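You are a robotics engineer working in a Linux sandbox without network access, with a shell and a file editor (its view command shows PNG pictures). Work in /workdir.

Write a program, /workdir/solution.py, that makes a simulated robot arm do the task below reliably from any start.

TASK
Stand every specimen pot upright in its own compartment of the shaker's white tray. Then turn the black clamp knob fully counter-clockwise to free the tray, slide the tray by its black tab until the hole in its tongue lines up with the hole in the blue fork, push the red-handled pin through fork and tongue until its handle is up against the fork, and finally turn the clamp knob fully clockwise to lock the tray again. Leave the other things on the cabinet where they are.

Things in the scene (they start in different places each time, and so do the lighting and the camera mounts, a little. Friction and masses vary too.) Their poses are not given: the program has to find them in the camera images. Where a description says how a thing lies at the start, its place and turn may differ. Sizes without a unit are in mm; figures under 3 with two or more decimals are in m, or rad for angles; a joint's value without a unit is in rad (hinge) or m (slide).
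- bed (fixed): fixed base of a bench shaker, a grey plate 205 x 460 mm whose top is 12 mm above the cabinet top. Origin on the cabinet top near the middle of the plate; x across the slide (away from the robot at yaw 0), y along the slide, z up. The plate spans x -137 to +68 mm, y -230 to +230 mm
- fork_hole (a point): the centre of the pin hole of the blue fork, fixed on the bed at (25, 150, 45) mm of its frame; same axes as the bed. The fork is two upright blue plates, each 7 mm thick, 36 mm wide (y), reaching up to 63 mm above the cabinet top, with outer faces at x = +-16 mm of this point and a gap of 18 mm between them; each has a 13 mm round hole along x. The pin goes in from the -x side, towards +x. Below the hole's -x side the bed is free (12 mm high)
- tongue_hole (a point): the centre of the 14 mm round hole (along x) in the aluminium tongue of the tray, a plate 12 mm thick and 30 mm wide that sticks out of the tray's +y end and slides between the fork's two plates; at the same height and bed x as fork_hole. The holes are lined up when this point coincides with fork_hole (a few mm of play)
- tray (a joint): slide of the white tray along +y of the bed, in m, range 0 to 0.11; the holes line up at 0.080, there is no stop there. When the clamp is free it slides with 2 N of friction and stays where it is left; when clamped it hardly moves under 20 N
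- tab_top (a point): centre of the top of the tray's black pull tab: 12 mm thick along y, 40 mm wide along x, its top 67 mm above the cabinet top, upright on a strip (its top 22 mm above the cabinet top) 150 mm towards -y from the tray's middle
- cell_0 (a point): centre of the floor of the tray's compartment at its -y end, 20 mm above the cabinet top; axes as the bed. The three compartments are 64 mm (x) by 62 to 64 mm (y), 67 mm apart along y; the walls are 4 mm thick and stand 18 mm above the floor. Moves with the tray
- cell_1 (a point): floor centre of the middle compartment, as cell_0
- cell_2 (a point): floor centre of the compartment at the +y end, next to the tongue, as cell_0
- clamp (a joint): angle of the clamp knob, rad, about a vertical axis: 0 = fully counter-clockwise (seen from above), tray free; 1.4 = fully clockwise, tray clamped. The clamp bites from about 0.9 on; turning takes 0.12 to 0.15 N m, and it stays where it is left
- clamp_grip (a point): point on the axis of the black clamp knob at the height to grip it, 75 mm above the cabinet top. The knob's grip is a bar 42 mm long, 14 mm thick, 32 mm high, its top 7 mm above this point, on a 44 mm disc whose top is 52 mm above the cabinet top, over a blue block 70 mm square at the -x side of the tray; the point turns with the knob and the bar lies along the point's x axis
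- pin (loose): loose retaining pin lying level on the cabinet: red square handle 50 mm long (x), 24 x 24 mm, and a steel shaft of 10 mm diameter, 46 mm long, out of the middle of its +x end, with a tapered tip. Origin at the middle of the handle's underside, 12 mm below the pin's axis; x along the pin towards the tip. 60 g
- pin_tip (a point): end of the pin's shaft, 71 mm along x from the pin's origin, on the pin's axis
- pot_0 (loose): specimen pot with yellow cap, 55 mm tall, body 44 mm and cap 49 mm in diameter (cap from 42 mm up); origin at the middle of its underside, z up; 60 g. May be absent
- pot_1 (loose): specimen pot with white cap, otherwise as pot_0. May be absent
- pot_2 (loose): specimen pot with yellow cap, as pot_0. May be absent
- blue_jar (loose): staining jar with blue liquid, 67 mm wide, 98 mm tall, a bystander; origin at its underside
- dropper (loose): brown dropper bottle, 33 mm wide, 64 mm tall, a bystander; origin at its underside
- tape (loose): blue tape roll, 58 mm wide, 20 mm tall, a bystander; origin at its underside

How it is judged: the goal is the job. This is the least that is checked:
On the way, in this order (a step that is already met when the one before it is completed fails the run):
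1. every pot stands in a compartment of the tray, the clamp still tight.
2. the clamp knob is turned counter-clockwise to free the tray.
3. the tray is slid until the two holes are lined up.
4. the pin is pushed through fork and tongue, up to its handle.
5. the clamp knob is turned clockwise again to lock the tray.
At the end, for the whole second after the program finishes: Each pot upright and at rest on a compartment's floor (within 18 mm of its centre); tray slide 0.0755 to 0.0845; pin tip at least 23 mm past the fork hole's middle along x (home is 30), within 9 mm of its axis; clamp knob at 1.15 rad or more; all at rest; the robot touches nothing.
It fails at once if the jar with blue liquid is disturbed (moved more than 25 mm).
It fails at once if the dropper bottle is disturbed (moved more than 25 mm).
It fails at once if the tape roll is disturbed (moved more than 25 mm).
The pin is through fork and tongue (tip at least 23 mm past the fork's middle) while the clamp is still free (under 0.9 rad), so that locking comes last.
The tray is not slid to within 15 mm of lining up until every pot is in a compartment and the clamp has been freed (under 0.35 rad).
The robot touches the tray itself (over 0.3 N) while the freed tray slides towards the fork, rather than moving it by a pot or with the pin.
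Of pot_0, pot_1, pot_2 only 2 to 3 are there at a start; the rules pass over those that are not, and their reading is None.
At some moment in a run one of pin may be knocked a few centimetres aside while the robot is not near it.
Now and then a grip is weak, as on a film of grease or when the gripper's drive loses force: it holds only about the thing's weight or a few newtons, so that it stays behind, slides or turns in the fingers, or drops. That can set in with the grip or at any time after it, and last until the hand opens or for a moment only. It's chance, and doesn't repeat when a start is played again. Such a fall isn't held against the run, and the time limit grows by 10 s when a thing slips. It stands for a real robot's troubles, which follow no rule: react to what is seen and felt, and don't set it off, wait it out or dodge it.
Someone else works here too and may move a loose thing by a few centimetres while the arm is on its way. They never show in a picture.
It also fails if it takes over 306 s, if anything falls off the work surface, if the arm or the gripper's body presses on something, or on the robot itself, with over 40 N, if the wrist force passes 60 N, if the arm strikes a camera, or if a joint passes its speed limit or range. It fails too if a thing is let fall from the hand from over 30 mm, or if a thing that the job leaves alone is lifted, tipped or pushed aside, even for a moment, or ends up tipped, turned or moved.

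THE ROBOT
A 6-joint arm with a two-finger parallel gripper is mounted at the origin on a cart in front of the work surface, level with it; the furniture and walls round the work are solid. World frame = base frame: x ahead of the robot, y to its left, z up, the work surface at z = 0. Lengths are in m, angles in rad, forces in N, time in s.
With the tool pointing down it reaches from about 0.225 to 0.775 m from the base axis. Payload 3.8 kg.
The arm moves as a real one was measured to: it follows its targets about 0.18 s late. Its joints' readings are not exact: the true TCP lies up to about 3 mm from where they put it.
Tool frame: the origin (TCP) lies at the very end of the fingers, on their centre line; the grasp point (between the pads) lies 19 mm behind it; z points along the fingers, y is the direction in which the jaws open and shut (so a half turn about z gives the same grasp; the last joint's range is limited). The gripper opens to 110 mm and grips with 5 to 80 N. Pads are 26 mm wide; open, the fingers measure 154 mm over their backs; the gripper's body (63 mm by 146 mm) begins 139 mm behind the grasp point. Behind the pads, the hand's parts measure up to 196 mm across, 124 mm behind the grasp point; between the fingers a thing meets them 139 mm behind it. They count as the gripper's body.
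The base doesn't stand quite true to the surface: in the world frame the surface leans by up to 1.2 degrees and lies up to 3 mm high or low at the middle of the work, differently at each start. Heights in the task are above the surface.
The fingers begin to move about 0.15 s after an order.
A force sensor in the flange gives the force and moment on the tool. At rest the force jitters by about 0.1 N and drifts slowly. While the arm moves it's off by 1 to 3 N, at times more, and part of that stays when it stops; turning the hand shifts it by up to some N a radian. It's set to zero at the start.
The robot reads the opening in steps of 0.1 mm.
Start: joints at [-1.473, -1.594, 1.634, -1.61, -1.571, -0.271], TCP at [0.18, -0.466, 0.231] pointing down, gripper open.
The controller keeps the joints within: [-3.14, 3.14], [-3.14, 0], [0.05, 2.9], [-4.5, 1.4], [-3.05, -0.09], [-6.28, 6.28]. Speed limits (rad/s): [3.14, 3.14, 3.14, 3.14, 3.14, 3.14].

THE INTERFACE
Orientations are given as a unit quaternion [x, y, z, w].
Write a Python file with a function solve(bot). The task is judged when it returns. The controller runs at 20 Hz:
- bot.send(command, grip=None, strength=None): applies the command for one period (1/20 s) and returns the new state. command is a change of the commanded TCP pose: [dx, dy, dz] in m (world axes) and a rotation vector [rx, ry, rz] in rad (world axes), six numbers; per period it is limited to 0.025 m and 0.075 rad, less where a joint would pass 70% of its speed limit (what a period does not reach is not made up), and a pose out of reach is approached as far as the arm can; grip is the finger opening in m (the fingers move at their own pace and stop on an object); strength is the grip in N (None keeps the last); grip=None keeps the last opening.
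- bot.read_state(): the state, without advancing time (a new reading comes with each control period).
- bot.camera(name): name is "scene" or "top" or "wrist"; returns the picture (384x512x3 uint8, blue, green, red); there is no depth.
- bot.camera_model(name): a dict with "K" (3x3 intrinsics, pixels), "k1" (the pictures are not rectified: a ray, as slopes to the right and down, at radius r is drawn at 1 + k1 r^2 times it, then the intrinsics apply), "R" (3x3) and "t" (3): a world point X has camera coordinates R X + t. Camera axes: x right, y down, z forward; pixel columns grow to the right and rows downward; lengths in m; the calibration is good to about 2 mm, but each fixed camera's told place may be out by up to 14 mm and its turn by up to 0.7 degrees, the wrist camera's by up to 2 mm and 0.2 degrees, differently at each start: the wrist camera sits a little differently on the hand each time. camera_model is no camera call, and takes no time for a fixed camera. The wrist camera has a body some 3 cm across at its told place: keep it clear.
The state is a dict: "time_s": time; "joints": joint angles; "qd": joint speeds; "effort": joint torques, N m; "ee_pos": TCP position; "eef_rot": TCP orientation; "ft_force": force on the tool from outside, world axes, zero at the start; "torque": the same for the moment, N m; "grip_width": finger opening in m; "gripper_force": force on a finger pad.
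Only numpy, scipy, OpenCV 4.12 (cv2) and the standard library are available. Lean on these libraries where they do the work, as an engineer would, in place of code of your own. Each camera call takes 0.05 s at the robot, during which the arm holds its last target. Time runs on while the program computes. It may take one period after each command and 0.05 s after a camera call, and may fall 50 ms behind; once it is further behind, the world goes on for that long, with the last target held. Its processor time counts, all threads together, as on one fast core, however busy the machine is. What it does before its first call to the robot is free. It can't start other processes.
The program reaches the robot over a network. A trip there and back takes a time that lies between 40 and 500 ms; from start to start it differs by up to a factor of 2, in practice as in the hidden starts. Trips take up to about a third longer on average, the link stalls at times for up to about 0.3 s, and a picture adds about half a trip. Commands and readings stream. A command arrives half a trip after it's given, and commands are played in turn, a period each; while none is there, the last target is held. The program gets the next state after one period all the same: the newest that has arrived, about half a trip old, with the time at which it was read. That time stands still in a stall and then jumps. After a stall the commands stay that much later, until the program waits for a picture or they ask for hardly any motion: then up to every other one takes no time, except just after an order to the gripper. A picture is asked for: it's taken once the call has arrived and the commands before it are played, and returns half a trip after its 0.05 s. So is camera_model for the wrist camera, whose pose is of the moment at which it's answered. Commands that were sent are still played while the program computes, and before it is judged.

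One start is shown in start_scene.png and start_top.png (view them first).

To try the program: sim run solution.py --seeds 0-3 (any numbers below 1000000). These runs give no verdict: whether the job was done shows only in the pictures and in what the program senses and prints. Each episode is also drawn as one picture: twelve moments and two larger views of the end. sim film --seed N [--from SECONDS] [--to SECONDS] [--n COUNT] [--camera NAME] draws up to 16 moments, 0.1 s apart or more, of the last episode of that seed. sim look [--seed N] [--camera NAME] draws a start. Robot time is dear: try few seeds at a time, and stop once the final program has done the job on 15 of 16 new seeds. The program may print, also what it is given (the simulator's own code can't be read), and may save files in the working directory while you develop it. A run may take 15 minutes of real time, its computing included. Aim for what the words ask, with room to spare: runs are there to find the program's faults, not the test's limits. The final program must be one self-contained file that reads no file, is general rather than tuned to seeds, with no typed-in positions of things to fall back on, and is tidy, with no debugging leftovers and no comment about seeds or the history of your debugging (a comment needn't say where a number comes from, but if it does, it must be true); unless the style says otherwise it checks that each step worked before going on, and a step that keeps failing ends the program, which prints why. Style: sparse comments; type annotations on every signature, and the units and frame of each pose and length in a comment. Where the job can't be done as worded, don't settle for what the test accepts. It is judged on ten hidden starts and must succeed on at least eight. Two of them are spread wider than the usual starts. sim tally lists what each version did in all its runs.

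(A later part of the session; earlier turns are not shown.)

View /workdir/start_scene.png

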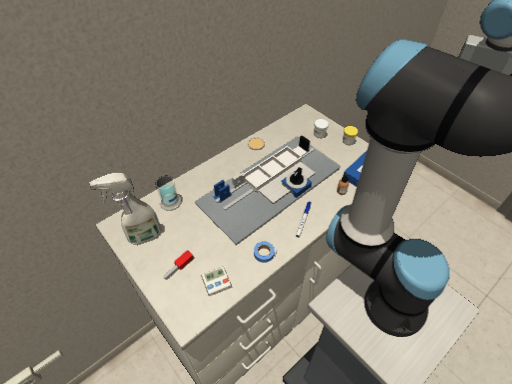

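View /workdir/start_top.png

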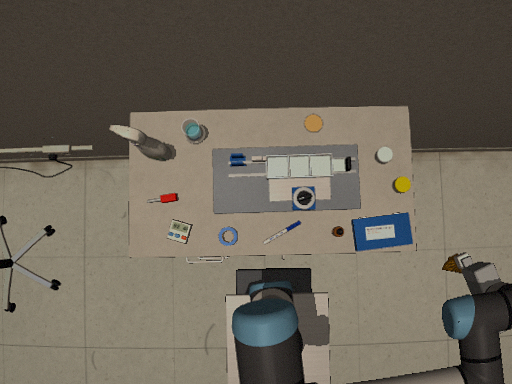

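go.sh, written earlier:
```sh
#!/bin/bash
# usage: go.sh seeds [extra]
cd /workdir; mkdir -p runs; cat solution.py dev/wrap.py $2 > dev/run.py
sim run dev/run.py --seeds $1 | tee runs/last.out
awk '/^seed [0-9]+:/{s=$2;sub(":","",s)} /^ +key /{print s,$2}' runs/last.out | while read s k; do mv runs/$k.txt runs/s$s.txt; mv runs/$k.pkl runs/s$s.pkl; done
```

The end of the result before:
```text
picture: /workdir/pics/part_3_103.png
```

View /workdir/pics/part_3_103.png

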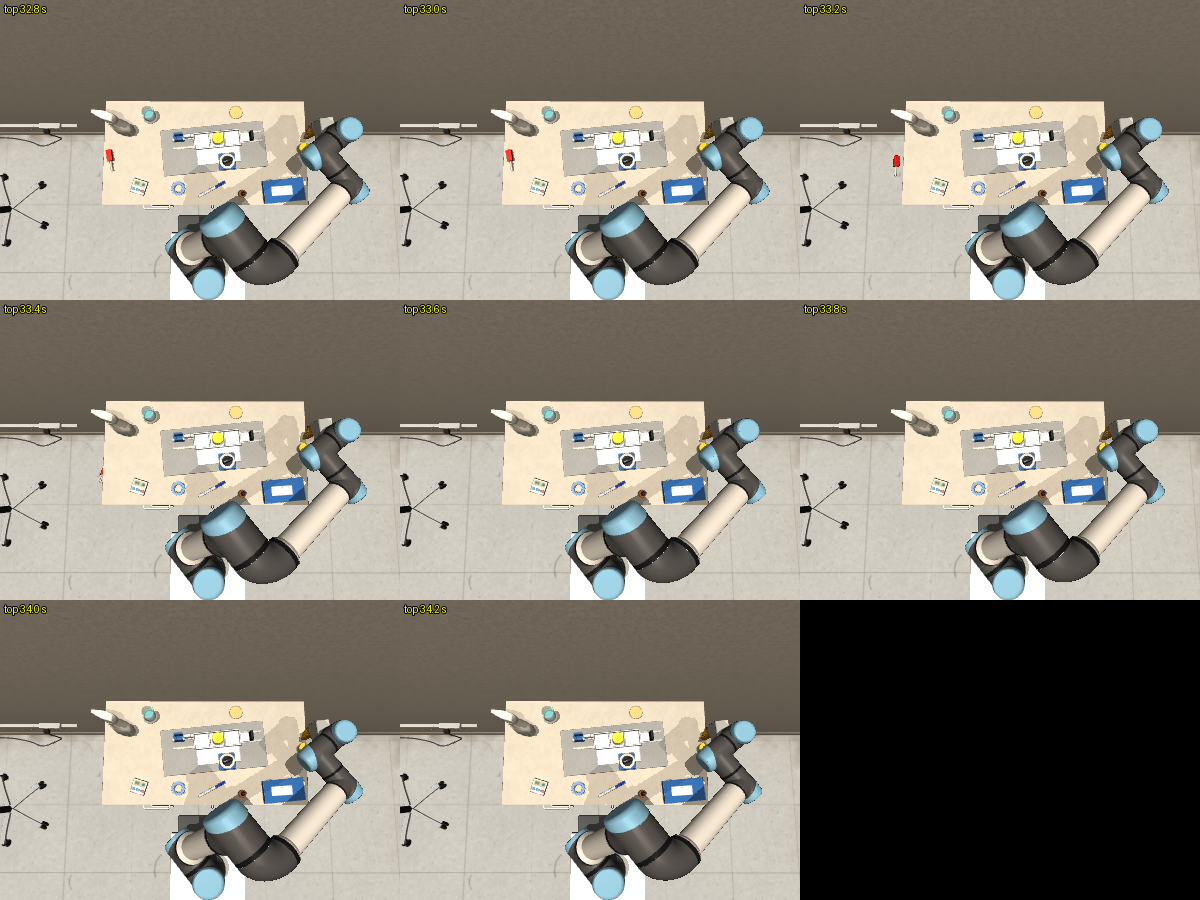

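```bash
cd /workdir; python3 - <<'E'
import sys;sys.path.insert(0,'dev')
from ed import *
rep("def find_wall(",'''def find_bottle(view: View) -> Array | None:
    """Middle of the tall spray bottle's foot, from the green on its label."""
    points = grid((0, 0, 0.05), CABINET, 3 * MM)
    colours = view.sample(points)
    green, rest = colours[..., 1], colours[..., ::2].max(axis=-1)
    label = cover(ramp((green - rest) / (green + rest + 10), 0.05, 0.12), np.ones((25, 25)))
    found = peaks(points, label, 0.02)
    if not found:
        return None
    behind = (found[0] - view.eye()) * (1, 1, 0)
    return found[0] * (1, 1, 0) + 0.025 * behind / np.linalg.norm(behind)


def find_wall(''')
save()
E
cat > dev/t5.py <<'E'
import sys,glob,os,pickle;sys.path.insert(0,'.')
from solution import *
import solution
def V(o):
    T=np.eye(4);T[:3,:3]=o['m']['R'];T[:3,3]=o['m']['t'];return make_view(o['im'],o['m'],T)
pk=solution.peaks;sc=[]
def p2(P,S,l,a=.04):
    r=pk(P,S,0.001,.12);sc[:]=[round(float(S[(P==x).all(-1)][0]),3) for x in r[:2]];return pk(P,S,l,a)
solution.peaks=p2;ims=[]
for f in sorted(glob.glob('tops/*'),key=os.path.getmtime):
    o=pickle.load(open(f,'rb'));v=V(o[0]);T,_=match_bed(v,(.5,0,0),(.3,.45),np.radians(np.arange(-12,13,2)));w=v.within(T);g=white_balance(w,match_tray(w))
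    s=V(o[1]).within(T);s.image=s.image*g;b=find_bottle(s)
    print(None if b is None else apply(T,b).round(3),sc);ims.append(cv2.resize(np.uint8(np.clip(s.image,0,255))[140:280,70:210],None,fx=1.6,fy=1.6))
cv2.imwrite('m.png',np.vstack([np.hstack(ims[i:i+8]) for i in range(0,24,8)]))
E
python3 dev/t5.py
```

View /workdir/m.png

```text
[0.598 0.368 0.   ] [0.14]
[0.607 0.376 0.   ] [0.039]
[0.6   0.369 0.   ] [0.053]
[0.583 0.371 0.   ] [0.041]
None [0.02]
[0.596 0.382 0.   ] [0.035]
[0.577 0.382 0.   ] [0.113, 0.006]
[0.592 0.369 0.   ] [0.138]
[0.581 0.37  0.   ] [0.03]
[0.589 0.384 0.   ] [0.104]
[0.588 0.36  0.   ] [0.045]
[0.606 0.372 0.   ] [0.071]
[0.557 0.376 0.   ] [0.076, 0.068]
[0.591 0.374 0.   ] [0.03]
[0.605 0.384 0.   ] [0.158, 0.002]
[0.583 0.362 0.   ] [0.05]
[0.586 0.382 0.   ] [0.071]
[0.588 0.393 0.   ] [0.088]
[0.591 0.385 0.   ] [0.108]
[0.59  0.362 0.   ] [0.048]
[0.703 0.241 0.   ] [0.05, 0.007]
[0.604 0.372 0.   ] [0.062]
[0.593 0.37  0.   ] [0.147]
[0.591 0.361 0.   ] [0.102]
```

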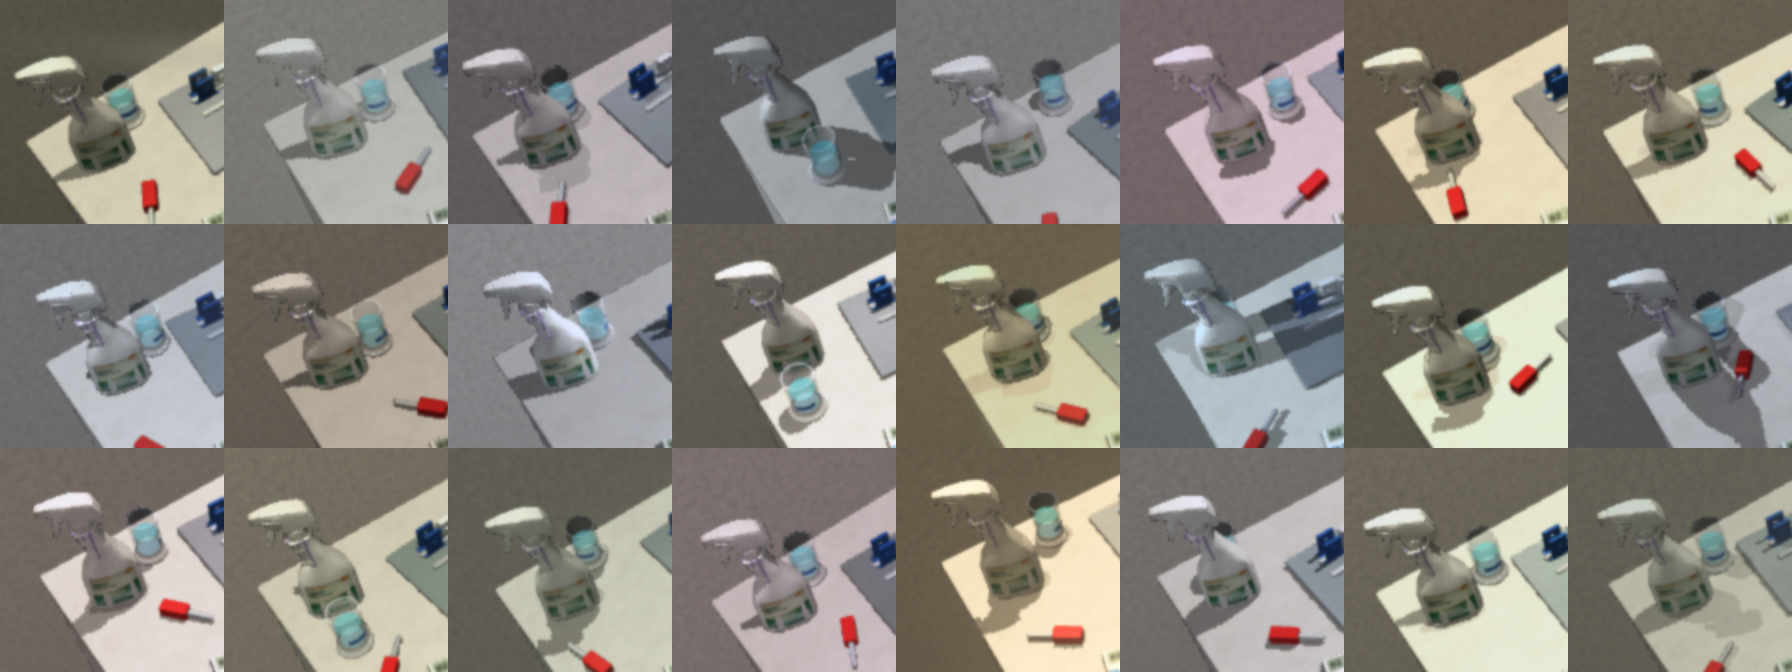

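```bash
cd /workdir; python3 - <<'E'
import sys;sys.path.insert(0,'dev')
from ed import *
rep('''    green, rest = colours[..., 1], colours[..., ::2].max(axis=-1)
    label = cover(ramp((green - rest) / (green + rest + 10), 0.05, 0.12), np.ones((25, 25)))
    found = peaks(points, label, 0.02)
''','''    blue, green, red = np.moveaxis(np.log(colours + 12), -1, 0)
    dark = green < np.nanpercentile(green, 80) - 0.3
    label = ramp(green - red, 0.1, 0.25) * (green > blue) * dark
    found = peaks(points, cover(label, np.ones((25, 25))), 0.02)
''')
rep("from the green on its label","from the dark green on its label")
# survey
rep("        top = self.overview()\n        bed, score","        top, side = self.overview(), self.side_view()\n        bed, score")
rep("    def survey(self)",'''    def side_view(self) -> View:
        """A picture of the scene camera, in the world frame."""
        lens = self.bot.camera_model("scene")
        return make_view(self.bot.camera("scene"), lens, Arm.camera_of(lens))

    def survey(self)''')
between("        # Pictures from opposite sides","        if fit.support < 0.6",'''        views = []
        for position, yaw in (((-0.1, -0.09, 0.19), np.pi), ((-0.08, 0.08, 0.17), np.pi),
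                              ((0.03, 0.08, 0.19), 0), ((0.03, -0.11, 0.17), 0)):
            arm.move(hand_pose(position, yaw))
            views.append(arm.look())
        fit = calibrate(views[:2], views[2:], self.tray)
''')
rep("if fit.support < 0.6:","if fit.support < 0.75:")
rep("        return replace(top, image","        side = side.within(arm.frame)\n        self.bottle = find_bottle(replace(side, image=side.image * white_balance(side, self.tray)))\n        return replace(top, image")
rep("        self.loaded = False\n","        self.bottle: Array | None = None\n        self.loaded = False\n")
rep("def match_tray(",'''def calibrate(front: list[View], back: list[View], tray: float) -> Fit:
    """The bed's pose and the wrist camera's mounting error, from views half a turn apart."""
    outline = shaker_outline(tray, False)

    def place(views: list[View], guess: Array) -> Fit:
        starts = [shifted(guess, *shift) for shift in grid((0, 0, 0), (0.006, 0.006), 0.006).reshape(-1, 3)]
        fits = [fit_edges(views, outline, start, (0.01, 0.01, 0.004, 0.02, 0.02, 0.02), (8, 4)) for start in starts]
        return max(fits, key=lambda fit: fit.support)

    first = place(front, match_bed(front[-1], (0, 0, 0), (0.23, 0.23), np.radians([-1, 0, 1]))[0]).pose
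    error = (first - place(back, first).pose)[:3, 3] * (0.5, 0.5, 0)
    mount = pose_of(front[0].camera[:3, :3] @ error)
    views = [replace(view, camera=mount @ view.camera) for view in front + back]
    fit = fit_edges(views, outline, shifted(first, *-error),
                    (0.005, 0.005, 0.004, 0.02, 0.02, 0.02, 0.004, *[0.002] * 3, *[0.003] * 3), (7, 4, 2, 2))
    return replace(fit, mount=fit.mount @ mount)


def match_tray(''')
rep("CARRY_HEIGHT = 0.085","CARRY_HEIGHT = 0.095")
rep("np.ones((21, 21))","np.ones((41, 41))")
rep('''        return edges[in_sight(apply(pin, edges[:, :3]), FORK_BOX[None], apply(pin, eye))]
''','''        if in_fork(pin):  # the fork's own edge lies too near the handle's front to tell them apart
            edges = edges[np.abs(edges[:, 0] - HANDLE[1]) > 2 * MM]
        return edges[in_sight(apply(pin, edges[:, :3]), FORK_BOX[None], apply(pin, eye))]
''')
rep("(0.005, 0.005, 0, *sway, 0.1), (7, 4, 2))","(0.008, 0.005, 0, *sway, 0.1), (12, 5, 2))")
# pin
rep("        self.load_pots(overview)\n","        # The pin is brought onto the bed at once: it lies where a knock can send it out of reach.\n        self.fetch_pin(self.search_pin(overview))\n        self.load_pots(overview)\n        self.fetch_pin(pose_of(PIN_STAGE))\n")
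between("    def search_pin","    def thread_pin",'''    def search_pin(self, overview: View | None = None) -> Array:
        """Rough pose of the pin in a top picture; without one, the arm moves aside to take it."""
        if overview is None:
            self.arm.travel(hand_pose((-0.05, -0.2, 0.15), np.pi / 2))
            overview = self.overview()
        pin, score = match_pin(overview, (0, 0, 0), CABINET)
        if score < 0.3:
            raise Failure("the pin is not on the cabinet")
        return pin

    def pin_grip(self, pin: Array) -> Array:
        """TCP pose on the handle.

        In front of the fork the camera goes over the tip; elsewhere it stays on the robot's side.
        Near the spray bottle the camera goes on the far side from it, and the hand leans away.
        """
        point = apply(pin, (-2 * MM, 0, PIN_HOLD))
        if faces_fork(pin):
            return hand_pose(point, yaw_of(pin) + np.pi)
        yaw, lean = wrap(2 * yaw_of(pin)) / 2, np.zeros(3)
        if self.bottle is not None:
            away = (point - self.bottle) * (1, 1, 0)
            distance = np.linalg.norm(away)
            lean = np.cross((0, 0, 1), away / distance) * np.interp(distance, (0.09, 0.15), (0.38, 0))
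            if distance < 0.18 and np.cos(yaw - np.arctan2(away[1], away[0])) > 0.3:
                yaw += np.pi
        grip = pose_of(point, lean) @ hand_pose((0, 0, 0), yaw)
        # Leaning lowers one corner of the fingertips.
        return shifted(grip, dz=0.8 * np.abs(grip[2, :2]) @ (0.013, PIN_OPENING / 2))

    def approach_pin(self, pin: Array) -> Array | None:
        """Hover over the pin expected at `pin` until two pictures agree on its pose."""
        arm = self.arm
        low = False
        for _ in range(6):
            grip = self.pin_grip(pin)
            if not low or abs(wrap(yaw_of(grip) - yaw_of(arm.pose))) > 0.2:
                self.cross_to(backed(grip, 0.125))
            arm.open(PIN_OPENING if low else 0.06)
            if low:
                arm.move(backed(grip, 0.05))
            fit = find_pin(arm.look(), pin[:3, 3])
            if fit is None or fit.support < 0.45:
                if not low:
                    return None
                low = False
                continue
            if low and np.linalg.norm(apply(pin, PIN_TIP) - apply(fit.pose, PIN_TIP)) < 0.008:
                return fit.pose
            pin, low = fit.pose, not low
        return None

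    def cross_to(self, goal: Array, speed: float = 0.28) -> None:
        """Travel to `goal`, leaving and entering the spray bottle's surroundings on the robot's side."""
        arm = self.arm
        here = backed(arm.pose, max(0, TRAVEL_HEIGHT - arm.pose[2, 3]))
        arm.move(here, wait=False)
        if self.bottle is not None:
            for pose in (here, goal):
                gap = (pose[:3, 3] - self.bottle)[:2]
                if np.linalg.norm(gap) < 0.19 and not inside(PLATE, pose[:3, 3]):
                    arm.move(shifted(pose, dx=min(0, -0.17 - gap[0])), speed=speed, wait=False)
        arm.move(goal, speed=speed)

    def locate_pin(self, expected: Array | None) -> Array:
        """Hover close over the pin, wherever it is; its pose."""
        for _ in range(3):
            pin = self.approach_pin(self.search_pin() if expected is None else expected)
            if pin is not None:
                return pin
            expected = None
            self.cross_to(hand_pose((*PIN_STAGE[:2], TRAVEL_HEIGHT), yaw_of(self.arm.pose)))
        raise Failure("the wrist camera does not find the pin")

    def take_pin(self, pin: Array) -> bool:
        arm = self.arm
        if not arm.move(self.pin_grip(pin), speed=0.035, limit=6):
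            arm.move(backed(arm.pose, 3 * MM))
        return arm.take(0.024, PIN_OPENING)

    def fetch_pin(self, expected: Array | None) -> None:
        """See that the pin lies on the bed in front of the fork, out of the tray's way."""
        for _ in range(TRIES):
            expected = pin = self.locate_pin(expected)
            if staged(pin):
                return
            if self.take_pin(pin):
                expected = self.stage_pin(pin)
            self.arm.open(PIN_OPENING)
        raise Failure("the pin could not be laid in front of the fork")

    def insert_pin(self) -> None:
        expected = pose_of(PIN_STAGE)
        lifts = iter(MM * np.array([0, 0, 1.5, -1.5]))
        for _ in range(TRIES + 2):
            expected = pin = self.locate_pin(expected)
            if in_fork(pin) and pin[0, 3] > PIN_HOME[0] - 2.5 * MM:
                return
            if self.take_pin(pin):
                if in_fork(pin):
                    expected = self.push_pin(PIN_HOME[0] - pin[0, 3])
                elif staged(pin):
                    expected = self.thread_pin(pin, next(lifts, 0.0))
                else:
                    expected = self.stage_pin(pin)
            self.arm.open(PIN_OPENING)
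        raise Failure("the pin does not go through fork and tongue")

    def stage_pin(self, pin: Array) -> Array | None:
        """Lay the pin, gripped at `pin`, on the bed in front of the fork. Returns where it should be."""
        arm = self.arm
        along = np.cos(yaw_of(pin) - yaw_of(arm.pose)) > 0
        rest = hand_pose(PIN_STAGE + (-2 * MM, 0, arm.pose[2, 3] - pin[2, 3]), 0 if along else np.pi)
        if not arm.lift(TRAVEL_HEIGHT, 0.024):
            return pin
        # The hand turns only once it is over the bed.
        self.cross_to(hand_pose((*PIN_STAGE[:2], TRAVEL_HEIGHT), yaw_of(arm.pose)), speed=0.22)
        arm.move(shifted(rest, dz=TRAVEL_HEIGHT - rest[2, 3]))
        if not arm.holds(0.024):
            return None
        arm.set_down(rest)
        return pose_of(PIN_STAGE)

''')
rep("        self.move(shifted(start, dz=height - start[2, 3]), speed=0.15)","        self.move(backed(start, height - start[2, 3]), speed=0.15)")
rep("def apply(",'''def backed(tcp: Array, distance: float) -> Array:
    """The TCP pose drawn back along the fingers."""
    return tcp @ pose_of((0, 0, -distance))


def apply(''')
rep("def pin_height(",'''def staged(pin: Array) -> bool:
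    return faces_fork(pin) and abs(yaw_of(pin)) < 0.2 and bool((np.abs(pin[:3, 3] - PIN_STAGE) < 0.015).all())


def pin_height(''')
save()
E
sed -i 's/s.image=s.image\*g/s.image=s.image*white_balance(s,match_tray(w))/' dev/t5.py; python3 dev/t5.py
python3 - <<'E'
s=open('/workdir/dev/wrap.py').read()
s=s.replace("s.t=0;s.ev=[]","s.t=0;s.ev=_Ev('/workdir/runs/%.6f.txt'%b.camera_model('top')['t'][0]);print('key %.6f'%b.camera_model('top')['t'][0],flush=True)")
s=s.replace("class _Bot:","class _Ev:\n    def __init__(s,p): s.f=open(p,'w')\n    def append(s,x): s.f.write(x+'\\n');s.f.flush()\nclass _Bot:")
s=s.replace("        print('key',key)\n","").replace("        open(f'/workdir/runs/{key}.txt','w').write('\\n'.join(b.ev)+'\\n')\n","")
s=s.replace("    if len(doubt)>7: _B[0].ev.append(f'survey {_short(r)} mount {(r.mount[:3,3]*1e3).round(1)}')\n","")
s=s.replace("def _trace(","_s0=_short\ndef _short(x): return _s0(x)+(f' mount {(x.mount[:3,3]*1e3).round(1)}' if isinstance(x,Fit) and x.mount[0,3] else '')\ndef _trace(").replace("'find_wall',","'find_wall','find_bottle','calibrate',")
s=s.replace("    for v in views:\n        w=replace","    for v in views*(tuple(reaches)!=(8,4)):\n        w=replace")
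open('/workdir/dev/wrap.py','w').write(s)
E
cat > dev/t6.py <<'E'
import sys,pickle,time;sys.path.insert(0,'.')
from solution import *
def V(v): return View(**dict(v,image=np.float32(cv2.imdecode(v['image'],1)),clear=cv2.imdecode(v['clear'],0)))
for s in (105,104,101):
    d=pickle.load(open(f'runs/s{s}.pkl','rb'));vs=[V(x[2]) for x in d['views'][:4]]
    tr=float(open(f'runs/s{s}.txt').readline().split()[-1]);t=time.process_time();f=calibrate(vs[:2],vs[2:],tr)
    print(s,(f.pose[:3,3]*1e3).round(1),(f.mount[:3,3]*1e3).round(1),round(f.support,2),round(time.process_time()-t,1))
    print([(lambda f:(round(f.pose[0,3]*1e3,1).item(),round(f.support,2).item()))(find_pin(V(v),PIN_HOME)) for t,i,v,F,p in d['views'] if abs(p[0,3]+.02)<.006 and abs(p[1,3]-.15)<.005])
E
python3 dev/t6.py
```

```text
[0.577 0.37  0.   ] [0.102, 0.012]
[0.587 0.381 0.   ] [0.082]
[0.6   0.372 0.   ] [0.143]
[0.58  0.372 0.   ] [0.091]
[0.582 0.386 0.   ] [0.082]
[0.596 0.382 0.   ] [0.106, 0.007]
[0.577 0.382 0.   ] [0.095, 0.078]
[0.577 0.367 0.   ] [0.103, 0.049]
[0.582 0.373 0.   ] [0.086]
[0.568 0.384 0.   ] [0.109]
[0.603 0.36  0.   ] [0.132]
[0.603 0.373 0.   ] [0.099, 0.006]
[0.661 0.282 0.   ] [0.043, 0.038]
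[0.594 0.374 0.   ] [0.125]
[0.584 0.38  0.   ] [0.116, 0.085]
[0.58  0.362 0.   ] [0.128]
[0.604 0.381 0.   ] [0.12, 0.022]
[0.567 0.391 0.   ] [0.078]
[0.57  0.384 0.   ] [0.09]
[0.59  0.362 0.   ] [0.109]
[0.703 0.247 0.   ] [0.089, 0.01]
[0.601 0.375 0.   ] [0.141]
[0.59 0.37 0.  ] [0.134, 0.056]
[0.567 0.362 0.   ] [0.066, 0.018]
105 [-16.4 -19.7   2.2] [ 3.1  0.7 -0.2] 0.9 0.9
[(-16.3, 1.0), (-18.5, 0.9)]
104 [12.5 -9.9 -1. ] [0.8 1.9 0.3] 0.9 0.9
[(-16.3, 0.97), (-20.4, 0.85), (-18.0, 1.0), (-22.3, 0.89), (-16.2, 0.97), (-20.4, 0.87), (-16.3, 0.95), (-20.3, 0.85), (-16.2, 0.97), (-20.5, 0.89), (-16.2, 0.97), (-20.4, 0.83)]
101 [-1.7  1.   0.6] [ 1.3  1.7 -0.2] 0.91 0.9
[(-16.2, 1.0), (-15.5, 0.98)]
```

```bash
cd /workdir; cat > dev/t7.py <<'E'
import sys,glob,os,pickle;sys.path.insert(0,'.')
from solution import *
def V(o):
    T=np.eye(4);T[:3,:3]=o['m']['R'];T[:3,3]=o['m']['t'];return make_view(o['im'],o['m'],T)
fs=sorted(glob.glob('tops/*'),key=os.path.getmtime);ims=[]
for k in (12,20,6,14):
    o=pickle.load(open(fs[k],'rb'));v=V(o[0]);T,_=match_bed(v,(.5,0,0),(.3,.45),np.radians(np.arange(-12,13,2)));w=v.within(T)
    s=V(o[1]).within(T);g=white_balance(s,match_tray(w));print(g);ims.append(cv2.resize(np.uint8(np.clip(s.image*g,0,255))[160:260,100:200],None,fx=4,fy=4))
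d=pickle.load(open('runs/s104.pkl','rb'));r=[]
for t,i,v,F,p in d['views']:
    if 115<t<126: r.append(cv2.resize(cv2.imdecode(v['image'],1)[120:270,150:300],(400,400)))
cv2.imwrite('m.png',np.vstack([np.hstack(ims),np.hstack(r)]))
E
python3 dev/t7.py
```

View /workdir/m.png

```text
[0.96300495 0.99233663 1.0483705 ]
[1.0200917  0.98561513 0.99492455]
[0.98828536 0.9937029  1.0185274 ]
[0.97491884 0.9991317  1.027322  ]
```

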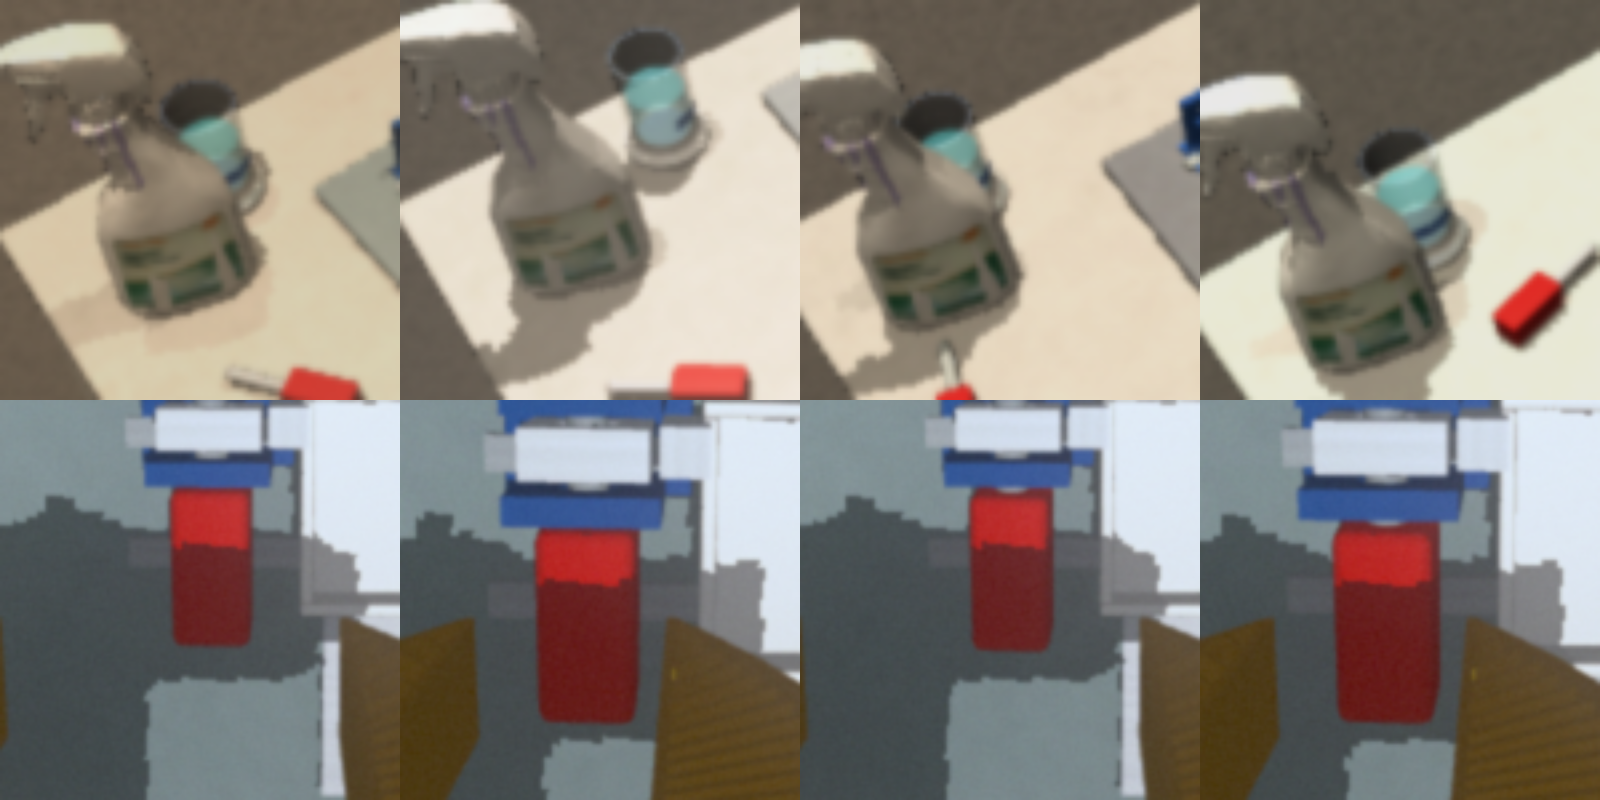

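```bash
cd /workdir; python3 - <<'E'
import sys;sys.path.insert(0,'dev')
from ed import *
rep("np.nanpercentile(green, 80) - 0.3","np.nanpercentile(green, 90) - 0.55")
rep("def find_pin(",'''def fit_pin(view: View, guess: Array, doubt: Vector, reaches: Vector) -> Fit:
    """An added channel of redness lets the handle's edges outweigh those of shadows."""
    red = cv2.GaussianBlur(redness(view.image), (0, 0), 0.7)
    return fit_edges([replace(view, image=np.dstack([view.image, 255 * red]))], pin_outline(guess),
                     guess, doubt, reaches)


def find_pin(''')
rep("fit_edges([view], pin_outline(pin), pin, ","fit_pin(view, pin, ")
rep("fit_edges([view], pin_outline(ready), ready,","fit_pin(view, ready,")
save()
E
python3 dev/t5.py | awk '{printf "%s | ",$0} NR%4==0{print ""}'; python3 dev/t6.py
cat > dev/x_late.py <<'E'

def _run(self):
    self.survey()
    while self.arm.state['time_s']<19: self.arm.send(self.arm.target)
    self.fetch_pin(None)
Job.run=_run
E
dev/go.sh 100,107,24,25 dev/x_late.py | grep -v -E "key|printed|drawn"; for s in 100 107 24 25; do echo == $s; cat runs/s$s.txt; done; python3 dev/pk.py 100 107 24 25
```

```text
[0.577 0.37  0.   ] [0.102] | [0.587 0.381 0.   ] [0.069] | [0.6   0.372 0.   ] [0.143] | [0.58  0.372 0.   ] [0.085] | 
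[0.582 0.386 0.   ] [0.071] | [0.596 0.382 0.   ] [0.106] | [0.577 0.382 0.   ] [0.095, 0.029] | [0.577 0.367 0.   ] [0.103] | 
[0.582 0.373 0.   ] [0.086] | [0.568 0.384 0.   ] [0.109] | [0.603 0.36  0.   ] [0.101] | [0.606 0.372 0.   ] [0.089] | 
[0.554 0.376 0.   ] [0.038, 0.014] | [0.594 0.374 0.   ] [0.105] | [0.584 0.38  0.   ] [0.116, 0.002] | [0.58  0.362 0.   ] [0.128] | 
[0.604 0.381 0.   ] [0.12] | [0.567 0.391 0.   ] [0.077] | [0.57  0.384 0.   ] [0.09] | [0.59  0.362 0.   ] [0.109] | 
[0.703 0.238 0.   ] [0.025, 0.01] | [0.601 0.375 0.   ] [0.141] | [0.59 0.37 0.  ] [0.134, 0.003] | [0.567 0.362 0.   ] [0.066] | 
105 [-16.4 -19.7   2.2] [ 3.1  0.7 -0.2] 0.9 0.9
[(-16.2, 0.98), (-15.5, 0.98)]
104 [12.5 -9.9 -1. ] [0.8 1.9 0.3] 0.9 0.9
[(-15.2, 0.97), (-15.3, 0.95), (-17.0, 0.97), (-17.0, 0.9), (-15.3, 0.95), (-15.2, 0.83), (-15.4, 0.9), (-15.1, 0.86), (-15.5, 0.95), (-14.8, 0.88), (-15.5, 0.77), (-15.2, 0.93)]
101 [-1.7  1.   0.6] [ 1.3  1.7 -0.2] 0.91 1.0
[(-15.8, 1.0), (-15.1, 0.97)]
seed 100: ran (50.87 s, 2.23 s of it while the program computed)
  peaks (forces smoothed over 0.04 s; joint_speed as a share of its limit): {'wrist_N': 6.68, 'joint_speed': 0.38}; upsets: ['pin knocked at 18.1 s']
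    Done: pots loaded, tray slid home, pinned and clamped
seed 107: ran (115.02 s, 4.18 s of it while the program computed)
  peaks (forces smoothed over 0.04 s; joint_speed as a share of its limit): {'wrist_N': 4.15, 'joint_speed': 0.58}; upsets: ['pin knocked at 17.6 s']
    Done: pots loaded, tray slid home, pinned and clamped
seed 24: ran (54.24 s, 2.38 s of it while the program computed)
  peaks (forces smoothed over 0.04 s; joint_speed as a share of its limit): {'wrist_N': 6.56, 'joint_speed': 0.4}; upsets: ['pot_0 was moved 35 mm at 19.9 s']
    Done: pots loaded, tray slid home, pinned and clamped
seed 25: ran (52.98 s, 2.31 s of it while the program computed)
  peaks (forces smoothed over 0.04 s; joint_speed as a share of its limit): {'wrist_N': 7.77, 'joint_speed': 0.38}
    Done: pots loaded, tray slid home, pinned and clamped
4 run
== 100
   0.0 match_tray -> -0.0100
  11.8 calibrate -> Fit(<[ 1.7 19.1 -1.4] y-0.4 p0.9> sl -0.5 sup 0.92) mount [1.8 2.3 0.4]
  11.8 find_wall -> 0.7345
  11.8 find_bottle -> [-50.1 358.1   0. ]
  21.4 search_pin -> <[-100.  382.    0.] y72.0 p-0.0>
  27.3 find_pin -> Fit(<[-98.7 382.    0. ] y66.4 p-0.0> sl 0.0 sup 0.83)
  29.0 find_pin -> Fit(<[-98.9 382.2   0. ] y66.7 p-0.0> sl 0.0 sup 0.74)
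  29.0 approach_pin -> <[-98.9 382.2   0. ] y66.7 p-0.0>
  31.4 grasp -> True w=26.2 at <[-99.6 380.4  11.1] y66.6 p0.3>
  42.1 move -> False w=24.6 at <[-86.9 165.1  24.2] y0.0 p-0.0>
  42.1 stage_pin -> <[-85. 165.  12.] y0.0 p-0.0>
  47.7 find_pin -> Fit(<[-84.6 166.8  12. ] y-1.0 p-0.0> sl 0.0 sup 0.70)
  49.4 find_pin -> Fit(<[-84.5 167.2  12. ] y-0.6 p-0.0> sl 0.0 sup 0.72)
  49.4 approach_pin -> <[-84.5 167.2  12. ] y-0.6 p-0.0>
== 107
   0.0 match_tray -> -0.0360
  11.8 calibrate -> Fit(<[ 0.6 11.1 -1.2] y-0.5 p0.8> sl -1.1 sup 0.93) mount [2.5 1.2 0.2]
  11.8 find_wall -> 0.7351
  11.8 find_bottle -> [ 27.  371.1   0. ]
  21.4 search_pin -> <[-16. 364.   0.] y126.0 p-0.0>
  27.2 find_pin -> Fit(<[-13.8 366.2   0. ] y-48.7 p-0.0> sl 0.0 sup 0.59)
  29.0 find_pin -> Fit(<[-13.9 366.3   0. ] y128.5 p-0.0> sl 0.0 sup 0.74)
  33.1 find_pin -> Fit(<[-13.8 366.    0. ] y-48.9 p-0.0> sl 0.0 sup 0.64)
  34.9 find_pin -> Fit(<[-13.9 366.2   0. ] y128.5 p-0.0> sl 0.0 sup 0.82)
  38.9 find_pin -> Fit(<[-13.8 365.9   0. ] y-49.3 p-0.0> sl 0.0 sup 0.69)
  40.7 find_pin -> Fit(<[-13.9 366.2   0. ] y128.4 p-0.0> sl 0.0 sup 0.77)
  40.7 approach_pin -> None
  47.2 search_pin -> <[-16. 364.   0.] y126.0 p-0.0>
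  52.9 find_pin -> Fit(<[-13.8 366.2   0. ] y-48.3 p-0.0> sl 0.0 sup 0.55)
  54.7 find_pin -> Fit(<[-13.8 366.2   0. ] y128.5 p-0.0> sl 0.0 sup 0.81)
  58.8 find_pin -> Fit(<[-13.8 366.    0. ] y-49.2 p-0.0> sl 0.0 sup 0.67)
  60.6 find_pin -> Fit(<[-13.8 366.2   0. ] y128.4 p-0.0> sl 0.0 sup 0.83)
  64.7 find_pin -> Fit(<[-13.8 366.1   0. ] y-48.7 p-0.0> sl 0.0 sup 0.61)
  66.5 find_pin -> Fit(<[-13.8 366.2   0. ] y128.5 p-0.0> sl 0.0 sup 0.79)
  66.5 approach_pin -> None
  73.0 search_pin -> <[-16. 364.   0.] y126.0 p-0.0>
  78.7 find_pin -> Fit(<[-13.7 366.1   0. ] y-48.6 p-0.0> sl 0.0 sup 0.60)
  80.5 find_pin -> Fit(<[-13.8 366.2   0. ] y128.5 p-0.0> sl 0.0 sup 0.79)
  84.6 find_pin -> Fit(<[-13.9 366.1   0. ] y-49.5 p-0.0> sl 0.0 sup 0.66)
  86.3 find_pin -> Fit(<[-13.8 366.2   0. ] y128.3 p-0.0> sl 0.0 sup 0.86)
  90.4 find_pin -> Fit(<[-13.8 366.2   0. ] y128.2 p-0.0> sl 0.0 sup 0.78)
  92.2 find_pin -> Fit(<[-13.9 366.2   0. ] y128.3 p-0.0> sl 0.0 sup 0.78)
  92.2 approach_pin -> <[-13.9 366.2   0. ] y128.3 p-0.0>
  94.7 grasp -> True w=25.5 at <[-12.5 364.7  12.2] y-53.4 p-10.4>
 108.9 stage_pin -> <[-85. 165.  12.] y0.0 p-0.0>
 111.6 find_pin -> Fit(<[-84.6 165.3  12. ] y-1.5 p-0.0> sl 0.0 sup 0.80)
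 113.4 find_pin -> Fit(<[-84.4 165.8  12. ] y-1.8 p-0.0> sl 0.0 sup 0.79)
 113.4 approach_pin -> <[-84.4 165.8  12. ] y-1.8 p-0.0>
== 24
   0.0 match_tray -> -0.0310
  11.6 calibrate -> Fit(<[  9.8 -20.6  -0.6] y-0.3 p-0.3> sl 0.3 sup 0.91) mount [ 0.2 -0.6 -0.2]
  11.6 find_wall -> 0.7353
  11.6 find_bottle -> [ 48.5 451.    0. ]
  21.4 search_pin -> <[ -2. 344.   0.] y102.0 p-0.0>
  27.0 find_pin -> Fit(<[ -0.7 344.2   0. ] y103.2 p-0.0> sl 0.0 sup 0.64)
  28.8 find_pin -> Fit(<[ -0.8 344.4   0. ] y-75.8 p-0.0> sl 0.0 sup 0.84)
  33.0 find_pin -> Fit(<[ -0.7 343.9   0. ] y-77.4 p-0.0> sl 0.0 sup 0.71)
  34.9 find_pin -> Fit(<[ -0.8 344.4   0. ] y-75.8 p-0.0> sl 0.0 sup 0.76)
  34.9 approach_pin -> <[ -0.8 344.4   0. ] y-75.8 p-0.0>
  37.4 grasp -> True w=23.5 at <[ -1.3 346.4   9. ] y104.9 p-9.5>
  47.9 move -> False w=22.9 at <[-86.5 164.9  22.2] y180.0 p0.1>
  47.9 stage_pin -> <[-85. 165.  12.] y0.0 p-0.0>
  51.0 find_pin -> Fit(<[-85.3 164.1  12. ] y2.2 p-0.0> sl 0.0 sup 0.71)
  52.8 find_pin -> Fit(<[-85.1 164.4  12. ] y1.7 p-0.0> sl 0.0 sup 0.75)
  52.8 approach_pin -> <[-85.1 164.4  12. ] y1.7 p-0.0>
== 25
   0.0 match_tray -> -0.0610
  11.5 calibrate -> Fit(<[9.8 0.9 0.7] y-0.7 p1.1> sl -1.4 sup 0.87) mount [0.6 1.1 0.4]
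  11.5 find_wall -> 0.7340
  11.5 find_bottle -> [  6.7 413.3   0. ]
  21.4 search_pin -> <[-16. 338.   0.] y144.0 p-0.0>
  26.9 find_pin -> Fit(<[-14.5 340.5   0. ] y143.5 p-0.0> sl 0.0 sup 0.78)
  28.7 find_pin -> Fit(<[-15.  340.5   0. ] y142.3 p-0.0> sl 0.0 sup 0.79)
  28.7 approach_pin -> <[-15.  340.5   0. ] y142.3 p-0.0>
  31.2 grasp -> True w=25.1 at <[-13.3 339.3  12.1] y143.7 p-8.2>
  44.0 stage_pin -> <[-85. 165.  12.] y0.0 p-0.0>
  49.8 find_pin -> Fit(<[-84.5 165.8  12. ] y1.8 p-0.0> sl 0.0 sup 0.81)
  51.5 find_pin -> Fit(<[-84.3 166.   12. ] y1.8 p-0.0> sl 0.0 sup 0.83)
  51.5 approach_pin -> <[-84.3 166.   12. ] y1.8 p-0.0>
100 []
107 []
24 []
25 [(44.9, 9)]
```

```bash
cd /workdir; python3 dev/show.py 107 26 35; cp m.png m2.png; python3 dev/show.py 24 26 35; python3 -c "
import cv2,numpy as np
cv2.imwrite('m.png',np.vstack([cv2.imread('m2.png'),cv2.imread('m.png')]))"
```

View /workdir/m.png

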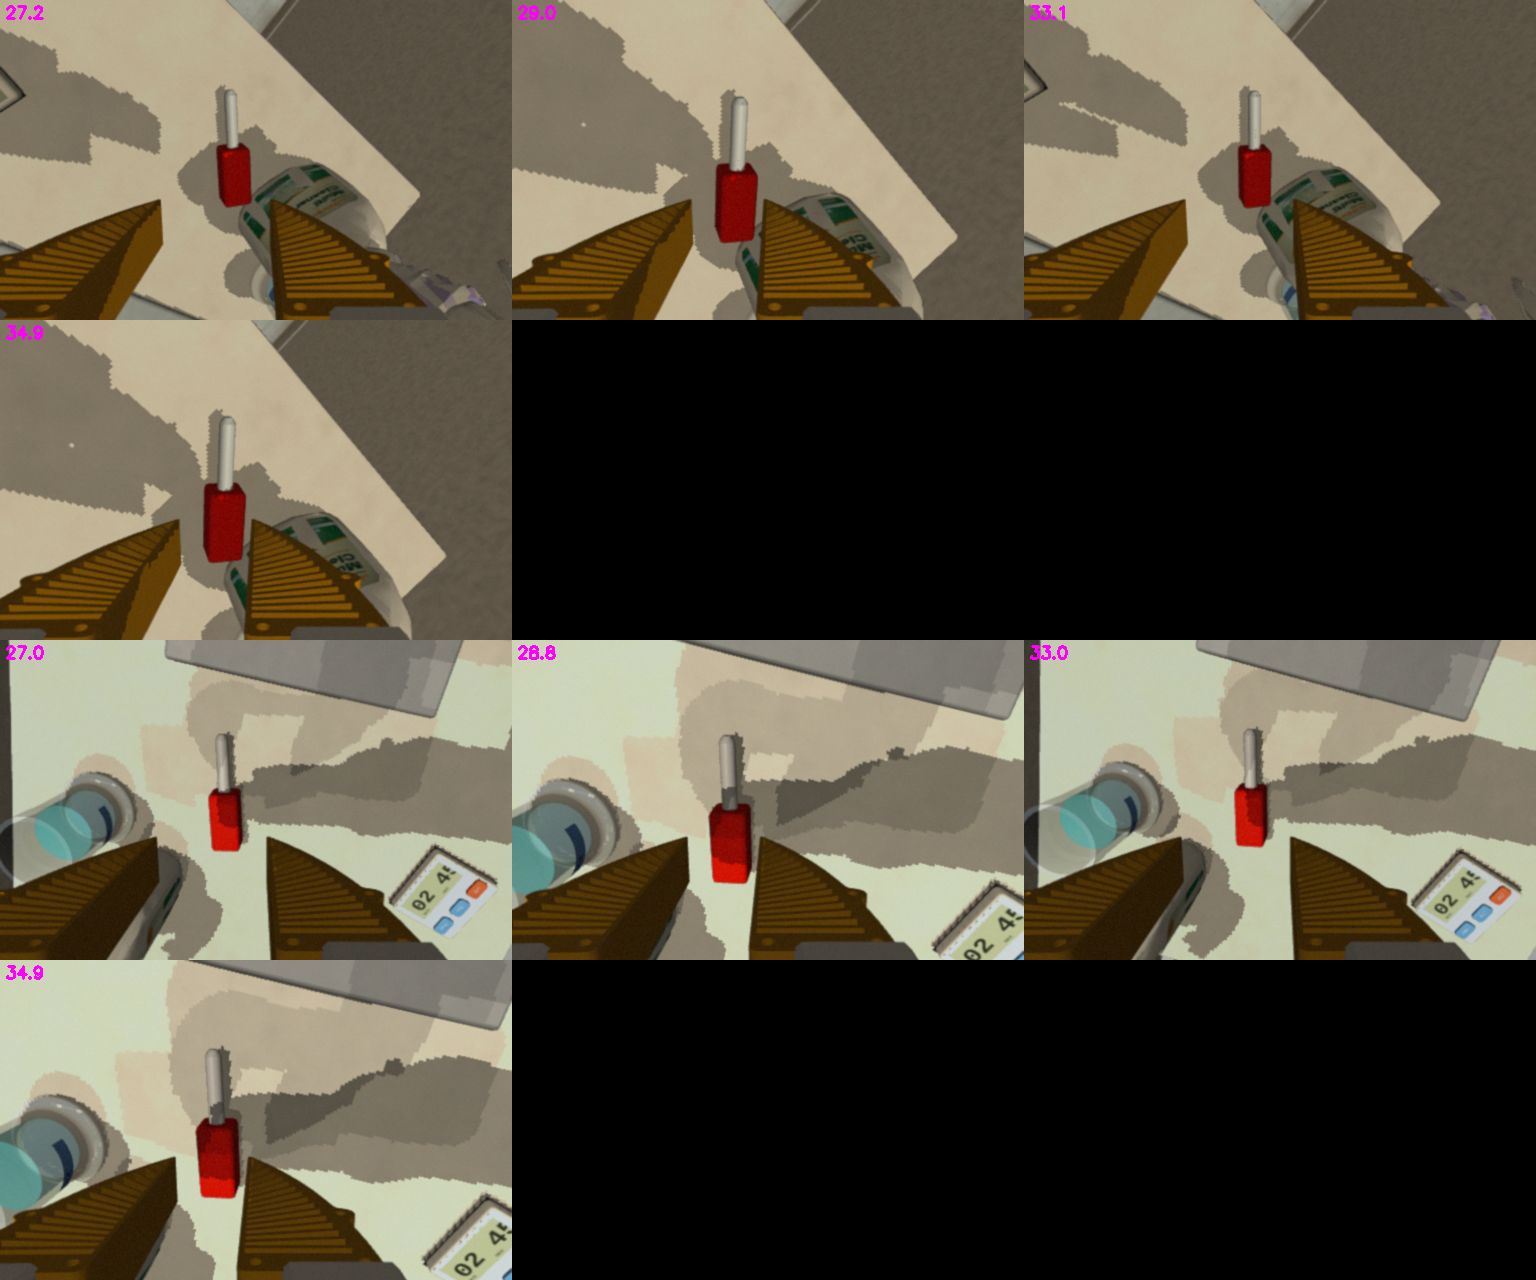

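```bash
cd /workdir; python3 - <<'E'
import sys;sys.path.insert(0,'dev')
from ed import *
between("def pin_outline","def pot_outline",'''def pin_outline(pin: Array, shaft: bool) -> Callable[[Array], Array]:
    """Outline of the handle of a pin at about the pose `pin`, and optionally of its shaft."""
    rounded = HANDLE + 0.7 * MM * np.array([1, -1, 1, -1, 1, -1])

    def outline(eye: Array) -> Array:
        edges = box_silhouette(rounded, eye)
        if in_fork(pin):  # the fork hides the handle's front
            edges = edges[edges[:, 0] < HANDLE[1] - 8 * MM]
        if shaft:
            sides = cylinder_sides(PIN_TIP - (0.042, 0, 0), PIN_TIP - (0.007, 0, 0), 4.8 * MM, eye)
            edges = np.vstack([edges, sides])
        return edges

    return outline


''')
rep("FORK_BOX = MM * np.array([7, 43, 132, 168, 12, 63])\n","")
rep("def fit_pin(view: View, guess: Array, doubt: Vector, reaches: Vector)","def fit_pin(view: View, guess: Array, doubt: Vector, reaches: Vector, shaft: bool = False)")
rep("pin_outline(guess),","pin_outline(guess, shaft),")
rep("(0.003, 0.002, 0, 0, 0.03, 0.02), (6, 3, 2))","(0.003, 0.002, 0, 0, 0.03, 0.02), (5, 3, 2), shaft=True)")
rep("(in_fork(fit.pose), fit.support))","(in_fork(fit.pose), shaft_contrast(view, fit.pose)))")
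rep("def find_pin(",'''def shaft_contrast(view: View, pin: Array) -> float:
    """How strongly a round rod's shading shows along the whole place of the pin's shaft."""
    strip = view.sample(apply(pin, grid(PIN_TIP - (0.022, 0, 0), (0.016, 0.008), 0.5 * MM)))
    slopes = np.nan_to_num(np.diff(np.log(strip.mean(axis=-1) + 12), axis=1))
    across = np.median(cv2.GaussianBlur(slopes, (0, 0), 1), axis=0)
    return float(np.sqrt(np.maximum(across, 0).sum() * np.maximum(-across, 0).sum()))


def find_pin(''')
rep("    label = ramp(green - red, 0.1, 0.25) * (green > blue) * dark\n","    jar = cv2.dilate(np.float32((green - red > 0.2) & ~dark), np.ones((15, 15)))\n    label = ramp(green - red, 0.04, 0.2) * (green > blue) * dark * (1 - jar)\n")
save()
E
python3 dev/t5.py | awk '{printf "%s | ",$0} NR%4==0{print ""}'
cat > dev/t8.py <<'E'
import sys,pickle,re,glob;sys.path.insert(0,'.')
from solution import *
def V(v): return View(**dict(v,image=np.float32(cv2.imdecode(v['image'],1)),clear=cv2.imdecode(v['clear'],0)))
for s in sys.argv[1:]:
    d=pickle.load(open(f'runs/s{s}.pkl','rb'));out=[]
    for l in open(f'runs/s{s}.txt'):
        m=re.match(r' *([\d.]+) find_pin -> Fit\(<\[(.*?)\]',l)
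        if not m: continue
        v=V(min(d['views'],key=lambda x:abs(x[0]-float(m[1])))[2]);f=find_pin(v,np.array(m[2].split(),float)/1e3)
        out.append('%s%.1f s%.2f %.2f/%.2f'%('F' if in_fork(f.pose) else '',np.degrees(yaw_of(f.pose)),f.support,shaft_contrast(v,f.pose),shaft_contrast(v,f.pose@flat_pose((0,0,0),np.pi))))
    print(s,' | '.join(out[:9]))
E
python3 dev/t8.py 100 107 24 25 101 102 104 105 106 6 16
```

```text
[0.598 0.368 0.   ] [0.165] | [0.614 0.378 0.   ] [0.113] | [0.606 0.373 0.   ] [0.225] | [0.586 0.371 0.   ] [0.128, 0.002] | 
[0.606 0.389 0.   ] [0.113] | [0.617 0.382 0.   ] [0.165] | [0.595 0.382 0.   ] [0.145, 0.002] | [0.598 0.369 0.   ] [0.162, 0.003] | 
[0.602 0.368 0.   ] [0.153] | [0.592 0.384 0.   ] [0.167] | [0.609 0.363 0.   ] [0.08] | [0.612 0.368 0.   ] [0.151] | 
[0.557 0.376 0.   ] [0.075, 0.009] | [0.593 0.367 0.   ] [0.133] | [0.605 0.384 0.   ] [0.181, 0.007] | [0.586 0.362 0.   ] [0.197] | 
[0.61  0.381 0.   ] [0.188] | [0.591 0.393 0.   ] [0.103, 0.002] | [0.594 0.386 0.   ] [0.178] | [0.614 0.361 0.   ] [0.168] | 
[0.587 0.373 0.   ] [0.042, 0.001] | [0.607 0.375 0.   ] [0.22] | [0.596 0.37  0.   ] [0.204, 0.004] | [0.591 0.361 0.   ] [0.138] | 
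100 67.5 s1.00 0.42/0.01 | 68.3 s0.89 0.48/0.02 | 0.8 s0.83 0.49/0.01 | 0.4 s0.87 0.54/0.01
107 129.3 s0.90 0.45/0.03 | 129.9 s0.87 0.48/0.01 | 129.1 s0.87 0.44/0.00 | 129.5 s0.85 0.49/0.04 | 129.3 s0.87 0.44/0.01 | 129.2 s0.88 0.48/0.03 | 129.3 s0.89 0.45/0.01 | 129.5 s0.86 0.49/0.03 | 129.4 s0.90 0.45/0.00
24 -76.7 s0.94 0.57/0.01 | -76.2 s0.84 0.47/0.00 | -76.7 s0.84 0.49/0.00 | -76.5 s0.78 0.46/0.00 | 2.2 s0.91 0.53/0.01 | 1.9 s0.93 0.55/0.01
25 142.8 s0.91 0.33/0.01 | 143.0 s0.81 0.37/0.02 | 1.5 s0.91 0.46/0.01 | 1.2 s0.93 0.36/0.01
101 113.1 s0.91 0.52/0.07 | 112.9 s0.91 0.53/0.03 | 0.1 s0.91 0.82/0.02 | 0.2 s0.96 0.84/0.02 | F0.2 s1.00 0.05/0.02 | F0.1 s0.98 0.02/0.02
102 115.3 s0.87 0.73/0.01 | 115.3 s0.93 0.80/0.03 | 1.0 s0.91 0.45/0.01 | 0.6 s0.90 0.45/0.01 | F0.1 s0.98 0.02/0.02 | F0.3 s1.00 0.01/0.05
104 76.2 s0.89 0.18/0.00 | 76.8 s0.97 0.22/0.00 | 0.4 s0.84 0.42/0.01 | 0.2 s0.90 0.44/0.01 | F1.1 s0.74 0.03/0.01 | F0.8 s1.00 0.02/0.01 | F0.7 s0.98 0.03/0.01 | F1.4 s0.94 0.02/0.01 | F1.1 s0.81 0.03/0.01
105 93.8 s0.94 0.77/0.02 | 93.7 s0.94 0.84/0.01 | 1.5 s0.91 0.85/0.01 | 1.3 s0.91 0.89/0.01 | 4.1 s0.91 0.80/0.01 | 3.7 s0.88 0.85/0.01 | 6.7 s0.91 0.80/0.03 | 6.3 s0.91 0.87/0.01 | F-0.0 s1.00 0.04/0.01
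106 -109.7 s0.74 0.34/0.01 | -106.9 s0.78 0.38/0.01 | -0.0 s0.76 0.39/0.01 | 0.8 s0.70 0.34/0.01 | F0.1 s0.96 0.04/0.01 | F2.1 s0.96 0.05/0.01
6 -30.1 s1.00 0.61/0.00 | -30.6 s1.00 0.59/0.00 | 0.7 s0.91 0.59/0.01 | 0.9 s0.91 0.66/0.02 | F1.0 s1.00 0.04/0.01 | F-0.3 s0.98 0.01/0.01 | F1.0 s1.00 0.03/0.01 | F1.0 s1.00 0.03/0.01 | F0.9 s1.00 0.04/0.01
16 -14.6 s0.69 0.46/0.01 | -14.5 s1.00 0.46/0.01 | 0.6 s0.84 0.50/0.01 | 0.9 s0.87 0.50/0.01 | F0.2 s1.00 0.05/0.01 | F0.5 s1.00 0.03/0.02
```

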